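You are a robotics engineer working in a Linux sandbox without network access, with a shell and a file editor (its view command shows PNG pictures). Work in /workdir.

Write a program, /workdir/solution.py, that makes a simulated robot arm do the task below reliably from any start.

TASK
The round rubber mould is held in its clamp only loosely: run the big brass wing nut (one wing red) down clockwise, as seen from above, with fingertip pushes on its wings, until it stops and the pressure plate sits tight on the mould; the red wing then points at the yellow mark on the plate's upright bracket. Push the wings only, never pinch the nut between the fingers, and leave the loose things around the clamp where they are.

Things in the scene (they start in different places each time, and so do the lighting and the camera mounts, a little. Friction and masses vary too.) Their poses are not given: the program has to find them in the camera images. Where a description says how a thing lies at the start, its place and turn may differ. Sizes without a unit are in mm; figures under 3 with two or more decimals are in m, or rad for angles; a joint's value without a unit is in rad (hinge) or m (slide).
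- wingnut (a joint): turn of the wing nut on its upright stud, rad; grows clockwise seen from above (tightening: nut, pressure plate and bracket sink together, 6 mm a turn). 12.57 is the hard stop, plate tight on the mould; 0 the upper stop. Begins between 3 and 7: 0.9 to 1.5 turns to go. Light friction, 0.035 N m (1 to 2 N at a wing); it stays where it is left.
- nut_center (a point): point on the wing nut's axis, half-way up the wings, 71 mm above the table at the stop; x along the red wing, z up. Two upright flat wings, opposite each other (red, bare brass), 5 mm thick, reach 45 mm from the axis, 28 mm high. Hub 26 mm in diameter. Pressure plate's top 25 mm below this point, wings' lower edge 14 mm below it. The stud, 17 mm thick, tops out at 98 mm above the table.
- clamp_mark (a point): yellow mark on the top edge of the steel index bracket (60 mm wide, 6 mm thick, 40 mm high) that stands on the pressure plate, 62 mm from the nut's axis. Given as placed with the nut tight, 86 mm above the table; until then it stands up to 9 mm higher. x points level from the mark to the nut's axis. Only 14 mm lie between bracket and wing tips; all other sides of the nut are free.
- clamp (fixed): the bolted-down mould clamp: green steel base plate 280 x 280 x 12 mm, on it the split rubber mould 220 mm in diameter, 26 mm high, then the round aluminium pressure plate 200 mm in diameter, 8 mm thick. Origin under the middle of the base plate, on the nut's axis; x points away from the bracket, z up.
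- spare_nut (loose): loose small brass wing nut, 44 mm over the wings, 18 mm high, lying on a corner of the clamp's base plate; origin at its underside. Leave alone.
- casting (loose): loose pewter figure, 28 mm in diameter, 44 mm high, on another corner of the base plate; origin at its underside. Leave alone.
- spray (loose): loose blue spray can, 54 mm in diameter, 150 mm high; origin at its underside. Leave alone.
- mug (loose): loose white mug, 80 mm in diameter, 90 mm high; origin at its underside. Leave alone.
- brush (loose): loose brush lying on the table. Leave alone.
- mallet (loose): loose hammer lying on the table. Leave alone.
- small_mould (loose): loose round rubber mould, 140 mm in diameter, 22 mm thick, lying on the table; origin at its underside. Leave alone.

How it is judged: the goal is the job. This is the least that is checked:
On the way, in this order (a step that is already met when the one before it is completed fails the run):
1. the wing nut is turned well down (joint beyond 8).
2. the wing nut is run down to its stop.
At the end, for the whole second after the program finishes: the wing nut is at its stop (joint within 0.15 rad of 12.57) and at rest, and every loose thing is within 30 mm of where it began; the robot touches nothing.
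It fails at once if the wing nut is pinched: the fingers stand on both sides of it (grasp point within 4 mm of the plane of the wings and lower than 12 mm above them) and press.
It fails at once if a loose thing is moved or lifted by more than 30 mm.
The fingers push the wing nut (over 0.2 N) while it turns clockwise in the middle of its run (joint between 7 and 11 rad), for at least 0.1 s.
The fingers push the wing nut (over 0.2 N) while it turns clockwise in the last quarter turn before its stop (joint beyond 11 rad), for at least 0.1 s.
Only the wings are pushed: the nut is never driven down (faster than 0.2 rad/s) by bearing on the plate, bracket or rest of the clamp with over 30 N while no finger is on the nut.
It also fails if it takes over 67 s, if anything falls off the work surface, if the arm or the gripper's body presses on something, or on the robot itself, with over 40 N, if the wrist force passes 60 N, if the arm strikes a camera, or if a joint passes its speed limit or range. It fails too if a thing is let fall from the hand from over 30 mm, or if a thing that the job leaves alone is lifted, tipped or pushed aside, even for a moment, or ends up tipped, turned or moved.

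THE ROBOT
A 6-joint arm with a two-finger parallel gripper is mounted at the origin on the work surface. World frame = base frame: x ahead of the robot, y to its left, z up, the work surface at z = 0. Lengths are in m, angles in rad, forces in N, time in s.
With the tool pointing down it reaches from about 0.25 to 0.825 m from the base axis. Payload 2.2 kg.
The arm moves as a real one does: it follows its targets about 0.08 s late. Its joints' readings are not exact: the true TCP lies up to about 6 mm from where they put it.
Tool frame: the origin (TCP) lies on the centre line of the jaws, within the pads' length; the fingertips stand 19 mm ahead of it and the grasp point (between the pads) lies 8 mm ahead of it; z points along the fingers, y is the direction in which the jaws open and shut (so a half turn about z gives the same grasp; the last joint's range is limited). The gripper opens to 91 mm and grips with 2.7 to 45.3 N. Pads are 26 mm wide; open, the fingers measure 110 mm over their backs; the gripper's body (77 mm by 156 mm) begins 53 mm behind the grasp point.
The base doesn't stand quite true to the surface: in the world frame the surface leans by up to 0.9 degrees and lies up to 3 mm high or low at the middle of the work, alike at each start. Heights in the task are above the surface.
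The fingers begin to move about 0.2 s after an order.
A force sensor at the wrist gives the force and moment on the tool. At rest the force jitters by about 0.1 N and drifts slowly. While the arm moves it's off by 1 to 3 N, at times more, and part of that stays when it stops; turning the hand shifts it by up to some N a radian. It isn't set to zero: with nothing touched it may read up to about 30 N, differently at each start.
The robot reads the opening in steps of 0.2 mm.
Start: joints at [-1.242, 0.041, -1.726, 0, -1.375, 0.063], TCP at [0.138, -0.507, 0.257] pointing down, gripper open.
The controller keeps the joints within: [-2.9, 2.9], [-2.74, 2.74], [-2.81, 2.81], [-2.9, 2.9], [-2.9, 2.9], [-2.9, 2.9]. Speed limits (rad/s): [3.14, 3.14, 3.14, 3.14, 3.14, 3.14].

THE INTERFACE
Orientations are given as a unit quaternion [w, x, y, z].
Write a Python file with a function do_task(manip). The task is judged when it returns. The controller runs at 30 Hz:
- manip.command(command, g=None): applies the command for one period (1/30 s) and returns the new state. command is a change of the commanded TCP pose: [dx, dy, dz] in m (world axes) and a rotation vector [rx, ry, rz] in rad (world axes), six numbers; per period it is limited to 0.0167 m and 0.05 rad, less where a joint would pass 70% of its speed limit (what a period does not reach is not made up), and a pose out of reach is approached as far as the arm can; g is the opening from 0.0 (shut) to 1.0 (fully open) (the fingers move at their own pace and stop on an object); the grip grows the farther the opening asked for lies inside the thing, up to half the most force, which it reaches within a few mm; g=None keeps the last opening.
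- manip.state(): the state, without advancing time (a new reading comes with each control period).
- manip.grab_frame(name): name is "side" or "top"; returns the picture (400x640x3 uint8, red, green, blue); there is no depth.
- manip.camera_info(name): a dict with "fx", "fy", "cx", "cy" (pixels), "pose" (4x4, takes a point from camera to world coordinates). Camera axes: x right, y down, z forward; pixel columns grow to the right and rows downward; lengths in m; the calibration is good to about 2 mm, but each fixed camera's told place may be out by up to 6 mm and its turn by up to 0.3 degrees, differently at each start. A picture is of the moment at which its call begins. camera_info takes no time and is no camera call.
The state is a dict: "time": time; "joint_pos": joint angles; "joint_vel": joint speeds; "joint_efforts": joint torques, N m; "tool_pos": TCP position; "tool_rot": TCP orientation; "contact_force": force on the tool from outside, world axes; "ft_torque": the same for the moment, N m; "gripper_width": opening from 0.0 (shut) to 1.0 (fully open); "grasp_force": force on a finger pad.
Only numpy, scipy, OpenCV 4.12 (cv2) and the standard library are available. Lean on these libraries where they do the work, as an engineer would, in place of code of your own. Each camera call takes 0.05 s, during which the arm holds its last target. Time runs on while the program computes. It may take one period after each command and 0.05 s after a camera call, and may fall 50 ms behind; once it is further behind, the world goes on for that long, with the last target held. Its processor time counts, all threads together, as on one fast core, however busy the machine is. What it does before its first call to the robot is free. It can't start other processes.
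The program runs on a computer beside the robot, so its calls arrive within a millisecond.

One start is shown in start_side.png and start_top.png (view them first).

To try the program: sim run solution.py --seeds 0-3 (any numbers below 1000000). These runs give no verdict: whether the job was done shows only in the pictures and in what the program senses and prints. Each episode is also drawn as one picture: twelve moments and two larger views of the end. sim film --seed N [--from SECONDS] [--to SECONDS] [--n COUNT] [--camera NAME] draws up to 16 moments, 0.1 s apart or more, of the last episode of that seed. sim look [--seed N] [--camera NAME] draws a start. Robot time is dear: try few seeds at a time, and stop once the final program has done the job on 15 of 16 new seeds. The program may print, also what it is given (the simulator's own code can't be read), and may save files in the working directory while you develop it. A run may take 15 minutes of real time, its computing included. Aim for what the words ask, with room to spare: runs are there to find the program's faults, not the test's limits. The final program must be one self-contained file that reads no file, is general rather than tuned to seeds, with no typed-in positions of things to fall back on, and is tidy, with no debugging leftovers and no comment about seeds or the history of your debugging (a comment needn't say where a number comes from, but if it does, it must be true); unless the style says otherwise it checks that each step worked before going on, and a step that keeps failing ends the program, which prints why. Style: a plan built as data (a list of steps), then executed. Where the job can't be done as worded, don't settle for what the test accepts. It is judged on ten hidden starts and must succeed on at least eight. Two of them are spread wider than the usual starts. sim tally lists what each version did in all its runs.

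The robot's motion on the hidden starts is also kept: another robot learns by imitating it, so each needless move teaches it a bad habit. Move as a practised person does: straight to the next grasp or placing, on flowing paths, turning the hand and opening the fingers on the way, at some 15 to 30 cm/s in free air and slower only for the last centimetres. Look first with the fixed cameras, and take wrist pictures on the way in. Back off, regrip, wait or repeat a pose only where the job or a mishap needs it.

View /workdir/start_side.png

View /workdir/start_top.png

```bash
cd /workdir; ls -la; sim --help; sim run --help; sim look --help; sim film --help; nproc; python3 -V
```

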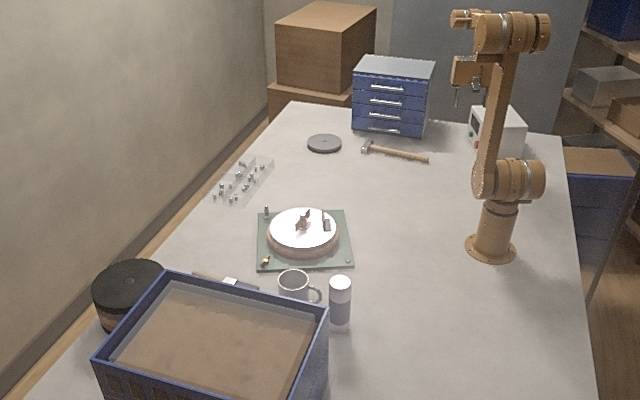

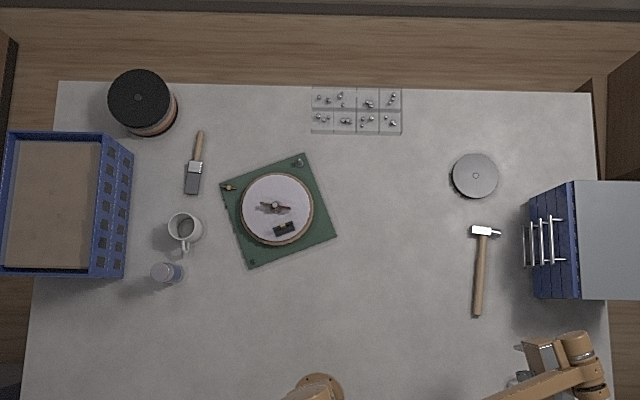

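```text
total 712
drwxr-xr-x  3 agent agent   4096 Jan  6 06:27 .
drwxr-xr-x 23 root  root    4096 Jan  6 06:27 ..
drwxr-xr-x  2 agent agent   4096 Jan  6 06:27 pics
-rw-r--r--  1 agent agent 362022 Jan  1  1970 start_side.png
-rw-r--r--  1 agent agent 349680 Jan  1  1970 start_top.png
usage: sim [-h] {run,look,film,tally} ...

positional arguments:
  {run,look,film,tally}

options:
  -h, --help            show this help message and exit
usage: sim run [-h] [--seeds SEEDS] [--film] program

positional arguments:
  program

options:
  -h, --help     show this help message and exit
  --seeds SEEDS
  --film
usage: sim look [-h] [--seed SEED] [--camera CAMERA]

options:
  -h, --help       show this help message and exit
  --seed SEED
  --camera CAMERA
usage: sim film [-h] [--seed SEED] [--from START] [--to STOP] [--n N]
                [--camera CAMERA]

options:
  -h, --help       show this help message and exit
  --seed SEED
  --from START
  --to STOP
  --n N
  --camera CAMERA
4
Python 3.13.15
```

```bash
cd /workdir; mkdir -p data; cat > grab.py <<'E'
import numpy as np, pickle, os, time
def do_task(m):
    d={}
    for n in ("top","side"):
        d[n]=[m.grab_frame(n) for _ in range(3)]
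        d[n+"_info"]=m.camera_info(n)
    d["state"]=m.state()
    print(d["top_info"],d["side_info"],d["state"])
    pickle.dump(d,open("/workdir/data/g_%d.pkl"%time.time_ns(),"wb"))
E
time sim run grab.py --seeds 0-3; ls -la data pics; sim look --seed 1
```

```text
seed 0: ran (1.6 s)
  peaks (forces smoothed over 0.04 s; joint_speed as a share of its limit): {'wrist_N': 0.02, 'joint_speed': 0.0}
  printed:
    {'fx': 502.423134145351, 'fy': 502.423134145351, 'cx': 319.76667666953455, 'cy': 201.25306389362754, 'pose': array([[-0.00727079, -0.98228585,  0.18724755,  0.28906594],
           [-0.99995577,  0.00825934,  0.00449975, -0.01517627],
           [-0.00596659, -0.18720655, -0.98230245,  1.48799361],
           [ 0.        ,  0.        ,  0.        ,  1.        ]])} {'fx': 518.7054960359651, 'fy': 518.7054960359651, 'cx': 316.2062864107872, 'cy': 200.24104020990052, 'pose': array([[-0.94841364, -0.17597298,  0.263714  ,  0.12072112],
           [-0.31702727,  0.52038635, -0.79290085,  1.30821441],
           [ 0.00229596, -0.83560251, -0.54932975,  0.98322589],
           [ 0.        ,  0.        ,  0.        ,  1.        ]])} {'time': 0.3, 'joint_pos': array([-1.24238830e+00,  4.16203689e-02, -1.72705986e+00,  1.39744902e-04,
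           -1.37458554e+00,  6.26023459e-02]), 'joint_vel': array([-0.0005105 ,  0.0001294 ,  0.00065059,  0.00039157,  0.00055635,
           -0.00132072]), 'joint_efforts': array([-2.14165283e-01, -2.13427600e+01,  1.85912063e+01, -4.31260541e-01,
           -8.91738490e-03, -3.66921416e-03]), 'tool_pos': array([ 0.13782931, -0.5061898 ,  0.25664273]), 'tool_rot': array([-5.22292126e-04,  7.94562601e-01, -6.07181660e-01, -6.57060700e-04]), 'contact_force': array([ 2.23433086,  4.24851212, -7.16518815]), 'ft_torque': array([ 0.15128342, -0.01035357,  0.04097769]), 'grasp_force': 0.0, 'gripper_width': 1.0003285151116952}
seed 1: ran (1.6 s)
  peaks (forces smoothed over 0.04 s; joint_speed as a share of its limit): {'wrist_N': 0.02, 'joint_speed': 0.0}
  printed:
    {'fx': 502.423134145351, 'fy': 502.423134145351, 'cx': 319.76667666953455, 'cy': 201.25306389362754, 'pose': array([[-0.02010591, -0.98105064,  0.19270544,  0.27040177],
           [-0.99973458,  0.02189611,  0.00716442, -0.0050702 ],
           [-0.01124816, -0.19251025, -0.98123049,  1.50954424],
           [ 0.        ,  0.        ,  0.        ,  1.        ]])} {'fx': 518.7054960359651, 'fy': 518.7054960359651, 'cx': 316.2062864107872, 'cy': 200.24104020990052, 'pose': array([[-0.95575292, -0.13595549,  0.26086868,  0.11973603],
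           [-0.29238711,  0.53654096, -0.79160191,  1.32277603],
           [-0.03234411, -0.83285047, -0.55255222,  0.99880852],
           [ 0.        ,  0.        ,  0.        ,  1.        ]])} {'time': 0.3, 'joint_pos': array([-1.24238367e+00,  4.16162663e-02, -1.72705860e+00,  1.36688193e-04,
           -1.37459062e+00,  6.26001342e-02]), 'joint_vel': array([-0.00030735,  0.00072768, -0.00023343, -0.00018082,  0.00099234,
            0.00027086]), 'joint_efforts': array([-2.20716164e-01, -2.13289905e+01,  1.86090752e+01, -4.88334226e-01,
           -4.12371505e-02, -1.13982393e-02]), 'tool_pos': array([ 0.13783055, -0.50618854,  0.25664565]), 'tool_rot': array([-5.20968913e-04,  7.94564859e-01, -6.07178706e-01, -6.57780004e-04]), 'contact_force': array([ 0.48106365, -4.25232481, -1.8501197 ]), 'ft_torque': array([-0.00558522, -0.00229512,  0.00609043]), 'grasp_force': 0.0, 'gripper_width': 1.0003285151116952}
seed 2: ran (1.6 s)
  peaks (forces smoothed over 0.04 s; joint_speed as a share of its limit): {'wrist_N': 0.02, 'joint_speed': 0.0}
  printed:
    {'fx': 502.423134145351, 'fy': 502.423134145351, 'cx': 319.76667666953455, 'cy': 201.25306389362754, 'pose': array([[ 0.01174035, -0.98167673,  0.19019192,  0.28158134],
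           [-0.99980544, -0.01453965, -0.01332952,  0.01135644],
           [ 0.0158506 , -0.18999842, -0.98165644,  1.51667544],
           [ 0.        ,  0.        ,  0.        ,  1.        ]])} {'fx': 518.7054960359651, 'fy': 518.7054960359651, 'cx': 316.2062864107872, 'cy': 200.24104020990052, 'pose': array([[-0.94896704, -0.16714029,  0.26744286,  0.11651376],
           [-0.31521274,  0.5298886 , -0.78731125,  1.32569911],
           [-0.01012349, -0.83143382, -0.55553156,  1.02099152],
           [ 0.        ,  0.        ,  0.        ,  1.        ]])} {'time': 0.3, 'joint_pos': array([-1.24238434e+00,  4.16206349e-02, -1.72706021e+00,  1.36573735e-04,
           -1.37458740e+00,  6.25984349e-02]), 'joint_vel': array([ 0.00015099,  0.000177  , -0.00042638, -0.00031026,  0.00031989,
            0.00071627]), 'joint_efforts': array([-2.30368235e-01, -2.13628607e+01,  1.85868713e+01, -4.92049221e-01,
           -2.55232725e-02, -9.24077509e-03]), 'tool_pos': array([ 0.13783029, -0.50618894,  0.25664255]), 'tool_rot': array([-5.21690091e-04,  7.94565178e-01, -6.07178286e-01, -6.58956573e-04]), 'contact_force': array([-0.11335116, -1.5878985 , -6.1500978 ]), 'ft_torque': array([ 0.02922068, -0.0937815 ,  0.01526427]), 'grasp_force': 0.0, 'gripper_width': 1.0003285151116952}
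seed 3: ran (1.6 s)
  peaks (forces smoothed over 0.04 s; joint_speed as a share of its limit): {'wrist_N': 0.02, 'joint_speed': 0.0}
  printed:
    {'fx': 502.423134145351, 'fy': 502.423134145351, 'cx': 319.76667666953455, 'cy': 201.25306389362754, 'pose': array([[ 0.0232481 , -0.98578091,  0.16641974,  0.29567847],
           [-0.99967503, -0.02118124,  0.01418389, -0.0046336 ],
           [-0.01045723, -0.1666954 , -0.98595299,  1.51542986],
           [ 0.        ,  0.        ,  0.        ,  1.        ]])} {'fx': 518.7054960359651, 'fy': 518.7054960359651, 'cx': 316.2062864107872, 'cy': 200.24104020990052, 'pose': array([[-0.95082398, -0.16021171,  0.26507729,  0.10025947],
           [-0.3096916 ,  0.50554053, -0.80530733,  1.33206432],
           [-0.00498765, -0.84779773, -0.53029627,  0.98382975],
           [ 0.        ,  0.        ,  0.        ,  1.        ]])} {'time': 0.3, 'joint_pos': array([-1.24238025e+00,  4.16200266e-02, -1.72706072e+00,  1.36765341e-04,
           -1.37458396e+00,  6.26012277e-02]), 'joint_vel': array([ 0.00025752,  0.00082952,  0.00012478,  0.00012528,  0.00058794,
           -0.00124428]), 'joint_efforts': array([-2.03254619e-01, -2.13574194e+01,  1.86022594e+01, -4.59779578e-01,
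           -2.39850798e-02, -7.47041388e-03]), 'tool_pos': array([ 0.13783265, -0.50618909,  0.2566426 ]), 'tool_rot': array([-5.20781682e-04,  7.94565561e-01, -6.07177788e-01, -6.57435844e-04]), 'contact_force': array([2.00687431, 0.12089707, 0.31486914]), 'ft_torque': array([-0.00639044, -0.0280821 ,  0.01381616]), 'grasp_force': 0.0, 'gripper_width': 1.0003285151116952}
4 run
data:
total 18024
drwxr-xr-x 2 agent agent    4096 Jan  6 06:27 .
drwxr-xr-x 4 agent agent    4096 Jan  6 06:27 ..
-rw-r--r-- 1 agent agent 4609551 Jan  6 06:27 g_1799216848379510118.pkl
-rw-r--r-- 1 agent agent 4609551 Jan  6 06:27 g_1799216848710270532.pkl
-rw-r--r-- 1 agent agent 4609551 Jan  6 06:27 g_1799216848864099503.pkl
-rw-r--r-- 1 agent agent 4609551 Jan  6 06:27 g_1799216849361958465.pkl

pics:
total 8
drwxr-xr-x 2 agent agent 4096 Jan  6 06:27 .
drwxr-xr-x 4 agent agent 4096 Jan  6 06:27 ..
picture: /workdir/pics/look_1.png

real	0m6.018s
user	0m0.039s
sys	0m0.009s
```

```bash
cd /workdir; sim run grab.py --seeds 4-15 | grep -c ran; cat > crop.py <<'E'
import numpy as np,pickle,glob,cv2
fs=sorted(glob.glob('data/g_*.pkl'))
def proj(I,P):
    T=I['pose'];c=(np.array(P)-T[:3,3])@T[:3,:3]
    return np.array([I['fx']*c[0]/c[2]+I['cx'],I['fy']*c[1]/c[2]+I['cy']])
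T=[];S=[];F=[]
for f in fs:
    d=pickle.load(open(f,'rb'))
    im=d['top'][0]
    F.append(cv2.resize(im,(480,300)))
    h=cv2.cvtColor(cv2.GaussianBlur(im,(3,3),0),cv2.COLOR_RGB2HSV)
    m=((h[...,0]>50)&(h[...,0]<90)&(h[...,1]>50)).astype(np.uint8)
    n,l,st,c=cv2.connectedComponentsWithStats(m);k=1+st[1:,4].argmax()
    x,y=st[k,0]+st[k,2]/2,st[k,1]+st[k,3]/2
    I=d['top_info'];r=I['pose'][:3,:3]@[(x-I['cx'])/I['fx'],(y-I['cy'])/I['fy'],1];P=I['pose'][:3,3]-r*(I['pose'][2,3]-.012)/r[2]
    print(P); P[2]=.05
    for nm,L in(('top',T),('side',S)):
        u=proj(d[nm+'_info'],P)
        L.append(cv2.resize(cv2.getRectSubPix(d[nm][0],(96,96),tuple(np.round(u)+.5)),None,fx=4,fy=4,interpolation=cv2.INTER_CUBIC))
for nm,L in(('top',T),('side',S),('full',F)):
    cv2.imwrite(f'pics/c_{nm}.png',np.vstack([np.hstack(L[i:i+4]) for i in range(0,16,4)])[...,::-1])
E
python3 crop.py
```

View /workdir/pics/c_top.png

View /workdir/pics/c_side.png

View /workdir/pics/c_full.png

View /workdir/pics/look_1.png

```text
12
[0.651303   0.00841864 0.012     ]
[ 0.65062623 -0.24776298  0.012     ]
[ 0.61907978 -0.10292605  0.012     ]
[ 0.64556366 -0.04098111  0.012     ]
[0.53485431 0.02200273 0.012     ]
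Traceback (most recent call last):
  File "/workdir/crop.py", line 13, in <module>
    n,l,st,c=cv2.connectedComponentsWithStats(m);k=1+st[1:,4].argmax()
                                                     ~~~~~~~~~~~~~~~^^
ValueError: attempt to get argmax of an empty sequence
```

```text
The path /workdir/pics/c_top.png does not exist. Please provide a valid path.
```

```text
The path /workdir/pics/c_side.png does not exist. Please provide a valid path.
```

```text
The path /workdir/pics/c_full.png does not exist. Please provide a valid path.
```

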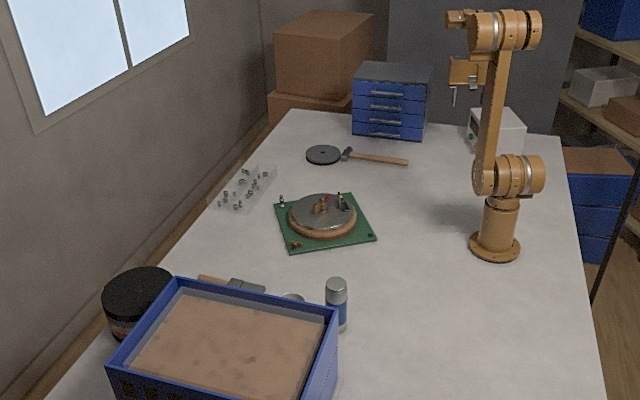

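```bash
cd /workdir; python3 - <<'E'
import numpy as np,pickle,glob,cv2
fs=sorted(glob.glob('data/g_*.pkl'))
L=[cv2.resize(pickle.load(open(f,'rb'))['top'][0],(480,300),interpolation=cv2.INTER_AREA) for f in fs]
cv2.imwrite(f'pics/c_full.png',np.vstack([np.hstack(L[i:i+4]) for i in range(0,16,4)])[...,::-1])
E
```

View /workdir/pics/c_full.png

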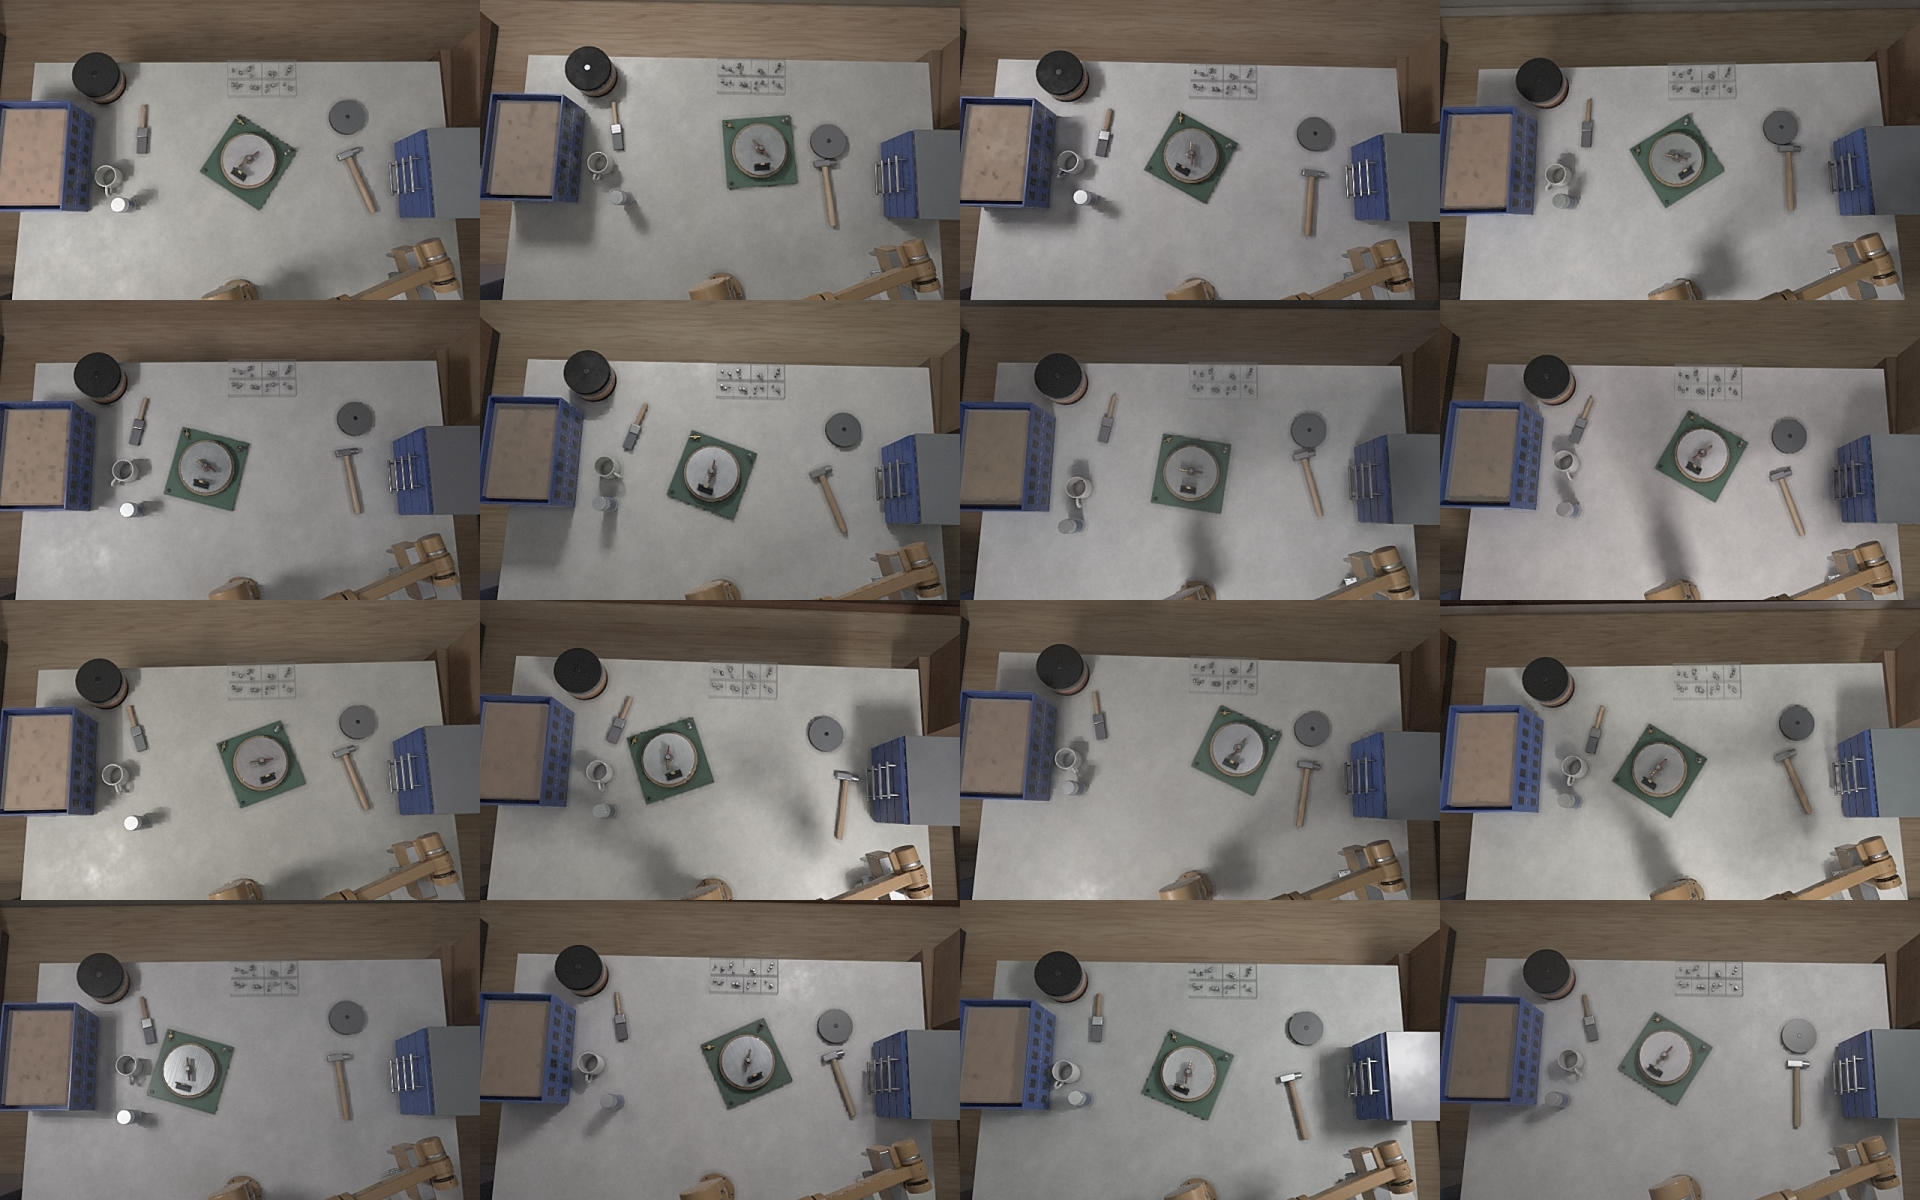

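```bash
cd /workdir; sed -i 's/m=((h.*/g=cv2.GaussianBlur(im,(5,5),0).astype(float);m=((g[...,1]-np.maximum(g[...,0],g[...,2]))\/(g[...,1]+10)>.07).astype(np.uint8)/' crop.py; python3 crop.py
```

View /workdir/pics/c_top.png

View /workdir/pics/c_side.png

```text
[ 0.51948468 -0.04142479  0.012     ]
[ 0.54757446 -0.14590145  0.012     ]
[0.54252554 0.0187281  0.012     ]
[0.51784762 0.01818059 0.012     ]
[0.48798704 0.12403907 0.012     ]
[0.46992567 0.04467469 0.012     ]
[0.48264869 0.0677442  0.012     ]
[ 0.54779529 -0.06775104  0.012     ]
[ 0.52045224 -0.08541893  0.012     ]
[0.51583701 0.17726238 0.012     ]
[ 0.54761725 -0.15171029  0.012     ]
[0.48094093 0.09385228 0.012     ]
[0.56414077 0.17761893 0.012     ]
[ 0.47417057 -0.11868244  0.012     ]
[0.4694663  0.03983583 0.012     ]
[ 0.45908404 -0.01513357  0.012     ]
```

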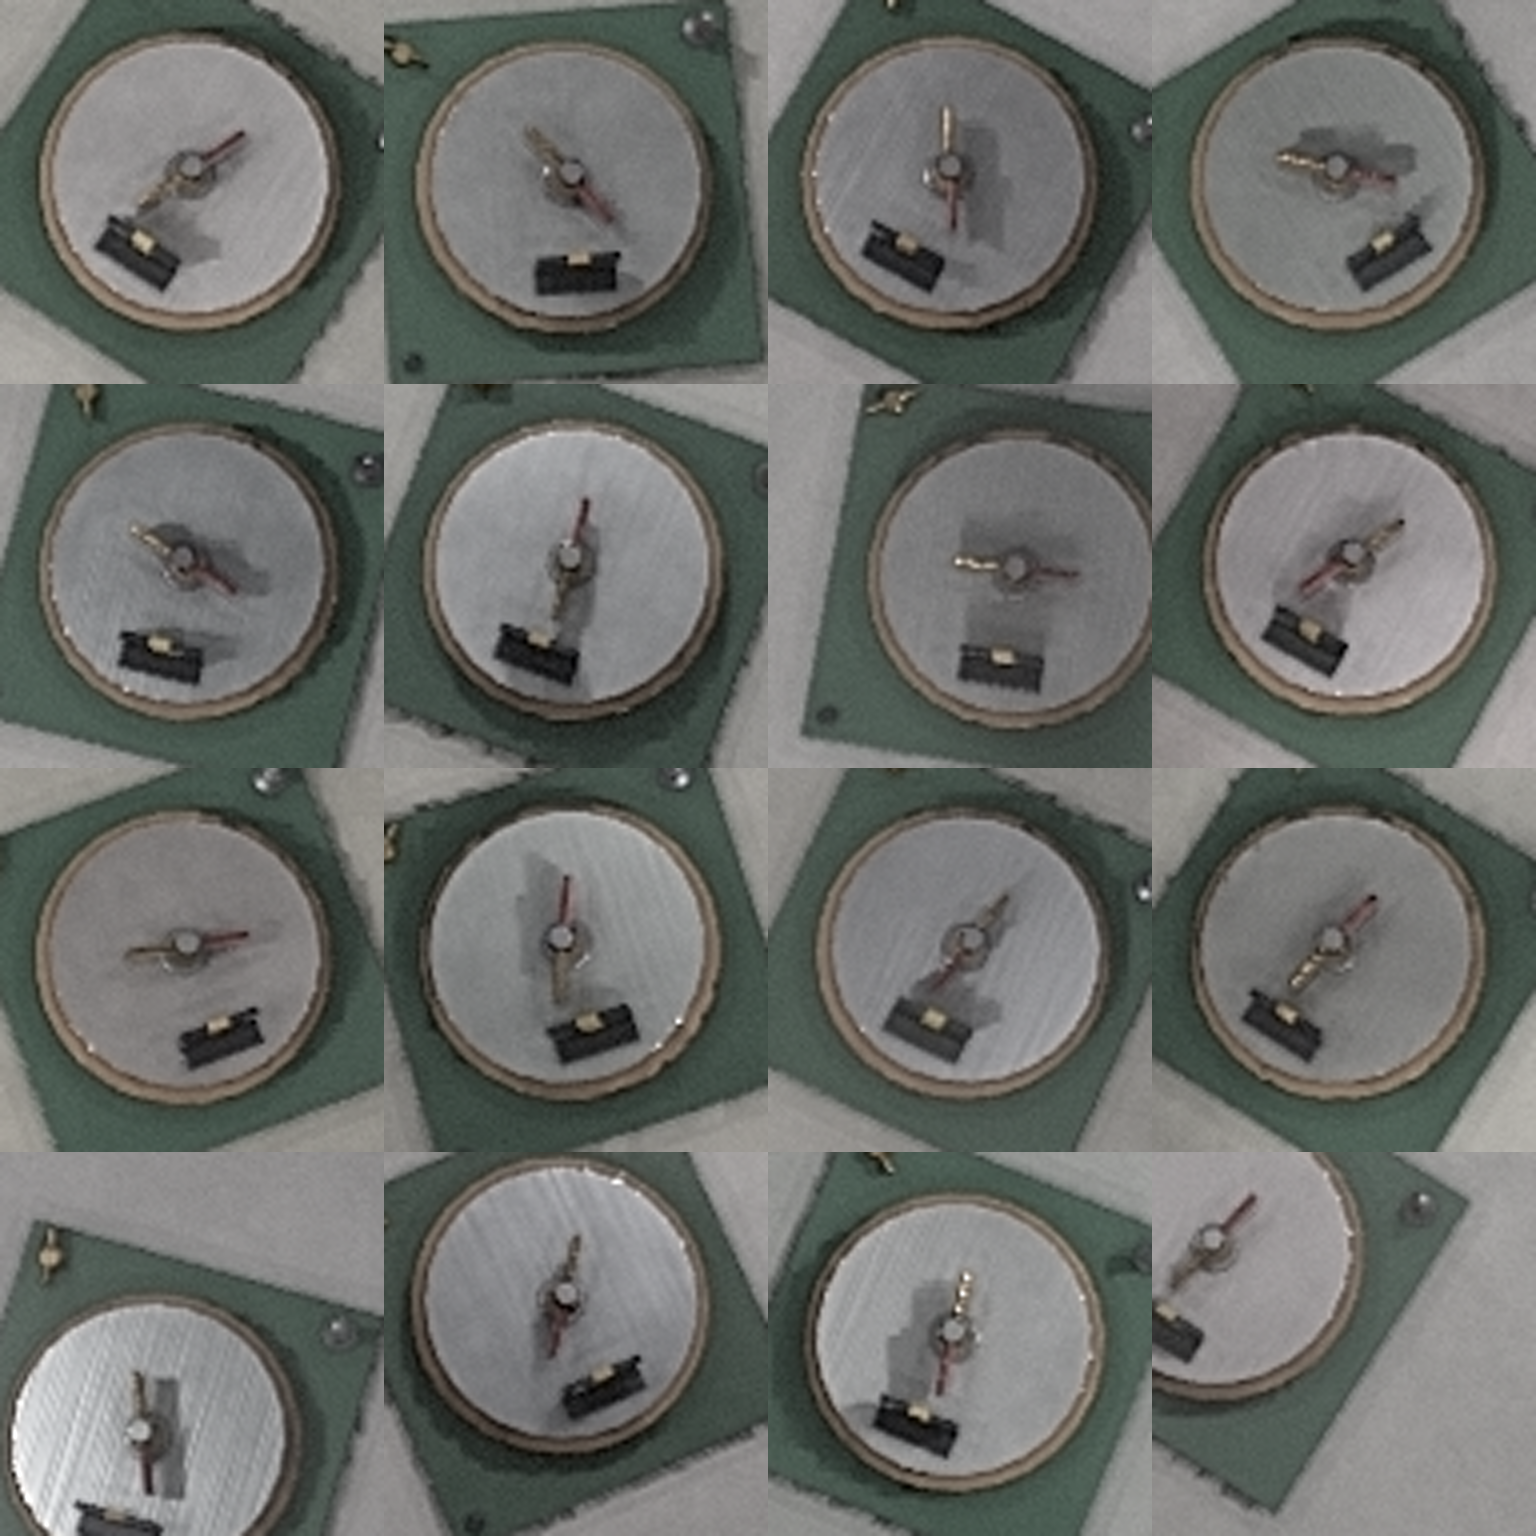

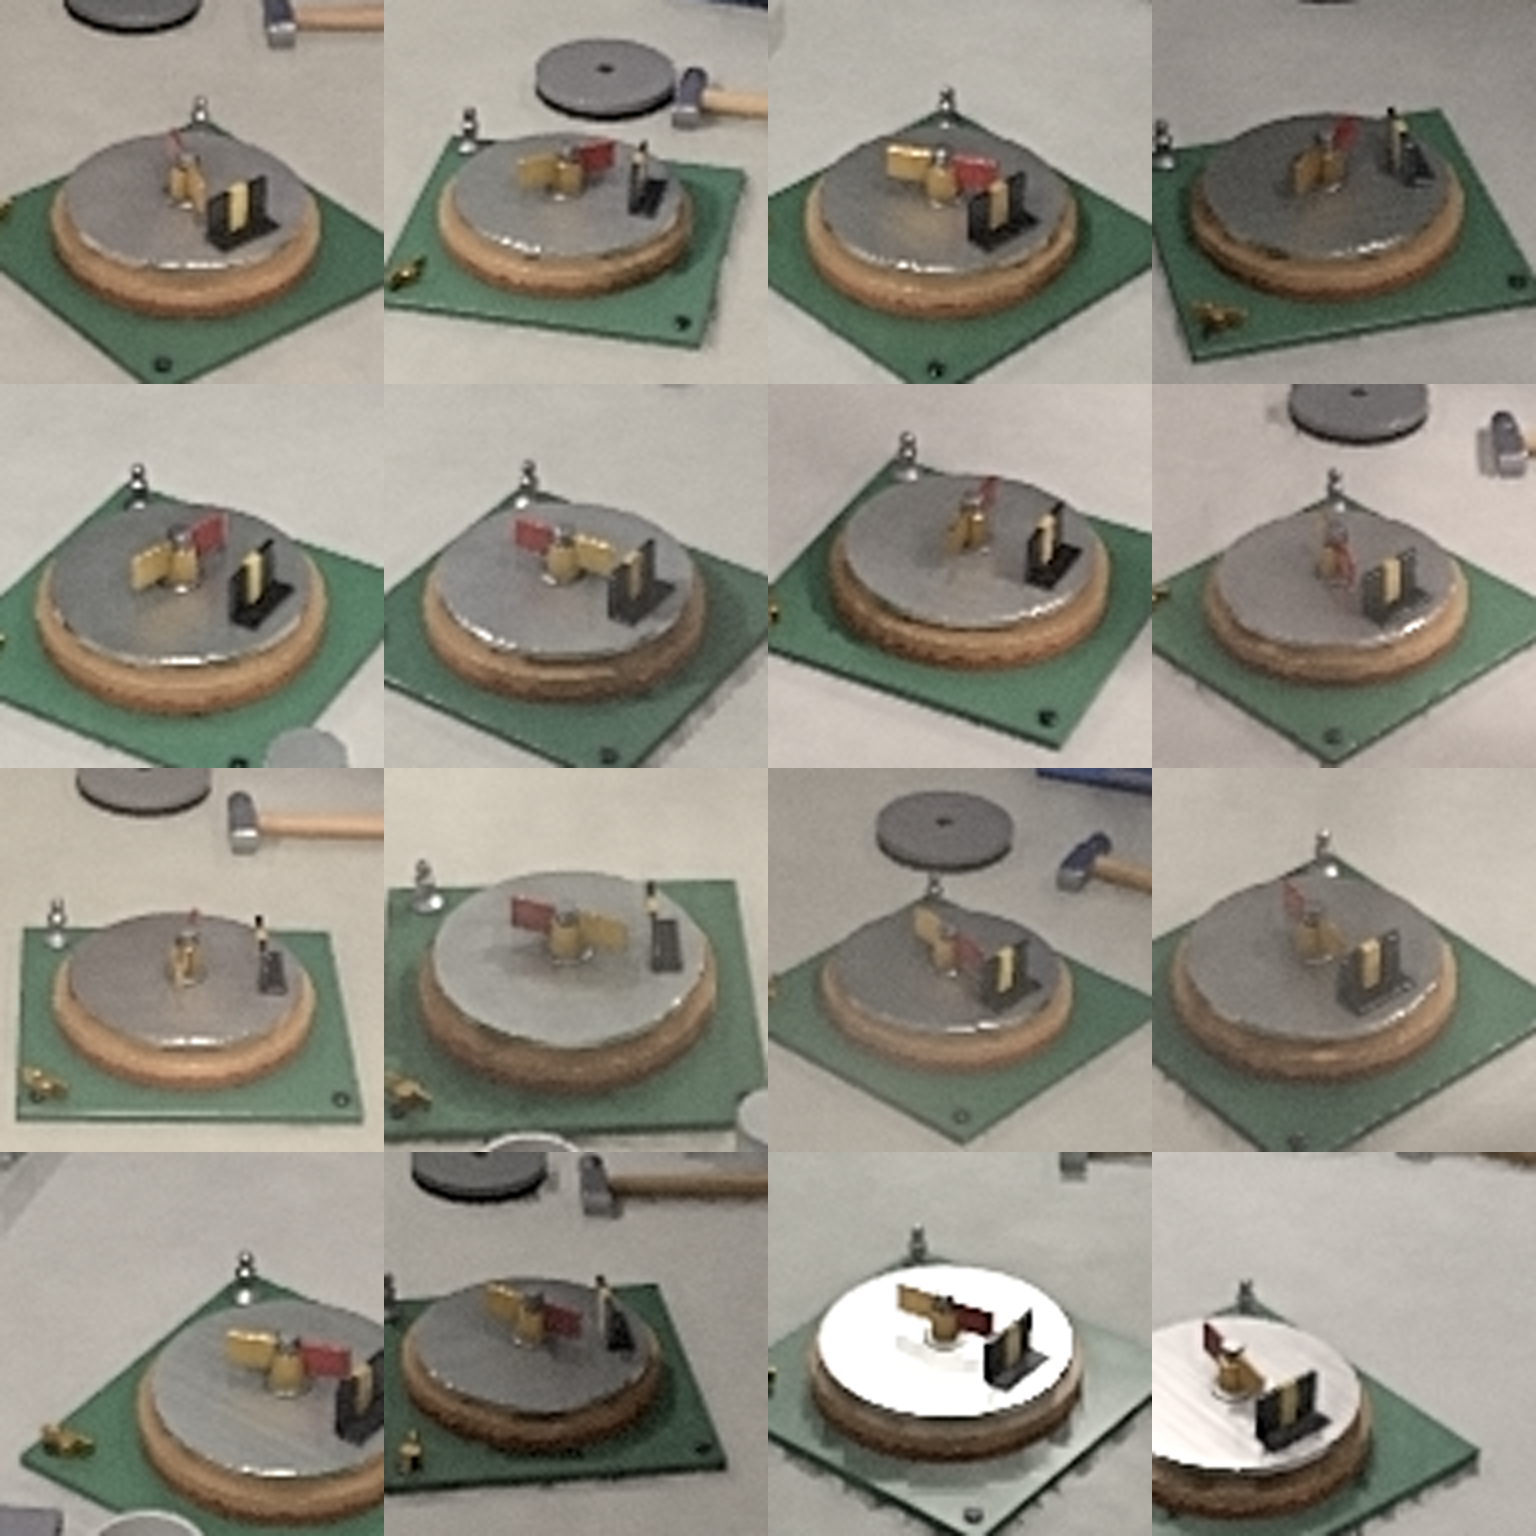

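```bash
cd /workdir; cat > vis.py <<'E'
import numpy as np, cv2
from scipy.optimize import least_squares
from scipy.ndimage import map_coordinates, gaussian_filter1d

class View:
    def __init__(s, img, info):
        s.img=img.astype(np.float32); s.R=np.array(info['pose'])[:3,:3]; s.eye=np.array(info['pose'])[:3,3]
        s.f=np.array([info['fx'],info['fy']]); s.c=np.array([info['cx'],info['cy']])
    def project(s,P):
        c=(np.asarray(P)-s.eye)@s.R
        return c[...,:2]/c[...,2:]*s.f+s.c
    def back(s,uv,z):
        uv=np.asarray(uv,float)
        r=np.concatenate([(uv-s.c)/s.f,np.ones(uv.shape[:-1]+(1,))],-1)@s.R.T
        return s.eye+r*((z-s.eye[2])/r[...,2:])
    def sample(s,P):
        uv=s.project(P).astype(np.float32); sh=uv.shape[:-1]
        uv=uv.reshape(-1,sh[-1],2)
        return cv2.remap(s.img,uv,None,cv2.INTER_CUBIC,borderMode=cv2.BORDER_REPLICATE).reshape(sh+(3,))
def polar(c,r,a,z):
    r,a,z=np.broadcast_arrays(r,a,z)
    return np.stack([c[0]+r*np.cos(a),c[1]+r*np.sin(a),z],-1)
def base(v):
    g=cv2.GaussianBlur(v.img,(0,0),1.2)
    green=(g[...,1]-(g[...,0]+g[...,2])/2)/(g[...,1]+10)
    m=((green>.11)&(g[...,1]>g[...,0])&(g[...,1]>g[...,2])).astype(np.uint8)
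    m=cv2.morphologyEx(m,cv2.MORPH_CLOSE,np.ones((9,9),np.uint8))
    cs,_=cv2.findContours(m,cv2.RETR_EXTERNAL,cv2.CHAIN_APPROX_NONE)
    c=max(cs,key=lambda c:cv2.contourArea(cv2.convexHull(c)))
    (x,y),(w,h),a=cv2.minAreaRect((v.back(c[:,0],.012)[:,:2]*1000).astype(np.float32))
    return np.array([x,y])/1000,w,h,a
E
cat > t1.py <<'E'
import pickle,glob
from vis import *
L=[];M=[]
for f in sorted(glob.glob('data/g_*.pkl')):
    d=pickle.load(open(f,'rb'))
    v=View(d['top'][0],d['top_info']); s=View(d['side'][0],d['side_info'])
    c,w,h,a=base(v);print(c.round(4),round(w),round(h),round(a,1))
    A=np.linspace(0,2*np.pi,360)[None];r=np.arange(.07,.135,.0005)[:,None]
    L.append(np.hstack([v.sample(polar(c,r,A,.053)),s.sample(polar(c,r,A,.053))]))
cv2.imwrite('pics/t.png',np.hstack([np.vstack(L[:8]),np.vstack(L[8:])])[...,::-1]*1.3)
E
python3 t1.py
```

View /workdir/pics/t.png

```text
[ 0.5308 -0.0402] 267 268 56.6
[ 0.5537 -0.1414] 269 269 5.7
[0.5516 0.0263] 266 268 61.8
[0.529  0.0212] 268 267 31.1
[0.4932 0.1266] 269 267 74.8
[0.4376 0.176 ] 135 52 14.4
Traceback (most recent call last):
  File "/workdir/t1.py", line 7, in <module>
    c,w,h,a=base(v);print(c.round(4),round(w),round(h),round(a,1))
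            ~~~~^^^
  File "/workdir/vis.py", line 29, in base
    c=max(cs,key=lambda c:cv2.contourArea(cv2.convexHull(c)))
ValueError: max() iterable argument is empty
```

```text
The path /workdir/pics/t.png does not exist. Please provide a valid path.
```

```bash
cd /workdir; python3 - <<'E'
s=open('vis.py').read()
s=s.replace("""    green=(g[...,1]-(g[...,0]+g[...,2])/2)/(g[...,1]+10)
    m=((green>.11)&(g[...,1]>g[...,0])&(g[...,1]>g[...,2])).astype(np.uint8)
""","""    g=g/np.median(g[::4,::4].reshape(-1,3),0)
    green=(g[...,1]-np.maximum(g[...,0],g[...,2]))/(g[...,1]+.1)
    print(np.percentile(green,[50,90,97,99,99.5]).round(3),end=' ')
    m=(green>.5*np.percentile(green,99.4)).astype(np.uint8)
""")
open('vis.py','w').write(s)
E
python3 t1.py
```

View /workdir/pics/t.png

```text
[-0.018 -0.007 -0.003  0.058  0.067] [ 0.5304 -0.0417] 278 279 56.6
[-0.062 -0.045 -0.018  0.015  0.022] [ 0.555  -0.1411] 266 268 5.8
[-0.051 -0.044 -0.028  0.046  0.055] [0.5524 0.0258] 273 275 62.0
[-0.066 -0.046 -0.006  0.036  0.046] [0.5291 0.0217] 270 269 30.7
[-0.045 -0.036 -0.025  0.045  0.054] [0.4935 0.1264] 273 273 75.1
[-0.084 -0.018 -0.011 -0.004  0.001] [0.4917 0.045 ] 242 265 78.8
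[-0.03  -0.024  0.001  0.038  0.046] [0.4854 0.0245] 273 275 81.5
[-0.02  -0.012  0.005  0.074  0.082] [ 0.5569 -0.0721] 274 276 60.9
[-0.01   0.005  0.008  0.055  0.064] [ 0.5268 -0.083 ] 280 281 18.9
[-0.003  0.005  0.006  0.075  0.081] [0.5255 0.1809] 284 281 19.7
[-0.037 -0.029 -0.008  0.027  0.036] [ 0.5573 -0.1562] 271 275 65.7
[-0.002  0.013  0.017  0.07   0.076] [0.4888 0.097 ] 281 281 57.9
[-0.046 -0.039 -0.017  0.024  0.035] [0.494  0.2082] 276 273 73.3
[-0.008 -0.001  0.007  0.063  0.073] [ 0.5016 -0.1101] 278 278 24.9
[-0.014 -0.004  0.002  0.067  0.075] [0.4735 0.0433] 278 279 67.7
[-0.002  0.006  0.014  0.055  0.063] [0.5258 0.0786] 280 282 58.6
[ WARN:0@0.801] global loadsave.cpp:1063 imwrite_ Unsupported depth image for selected encoder is fallbacked to CV_8U.
```

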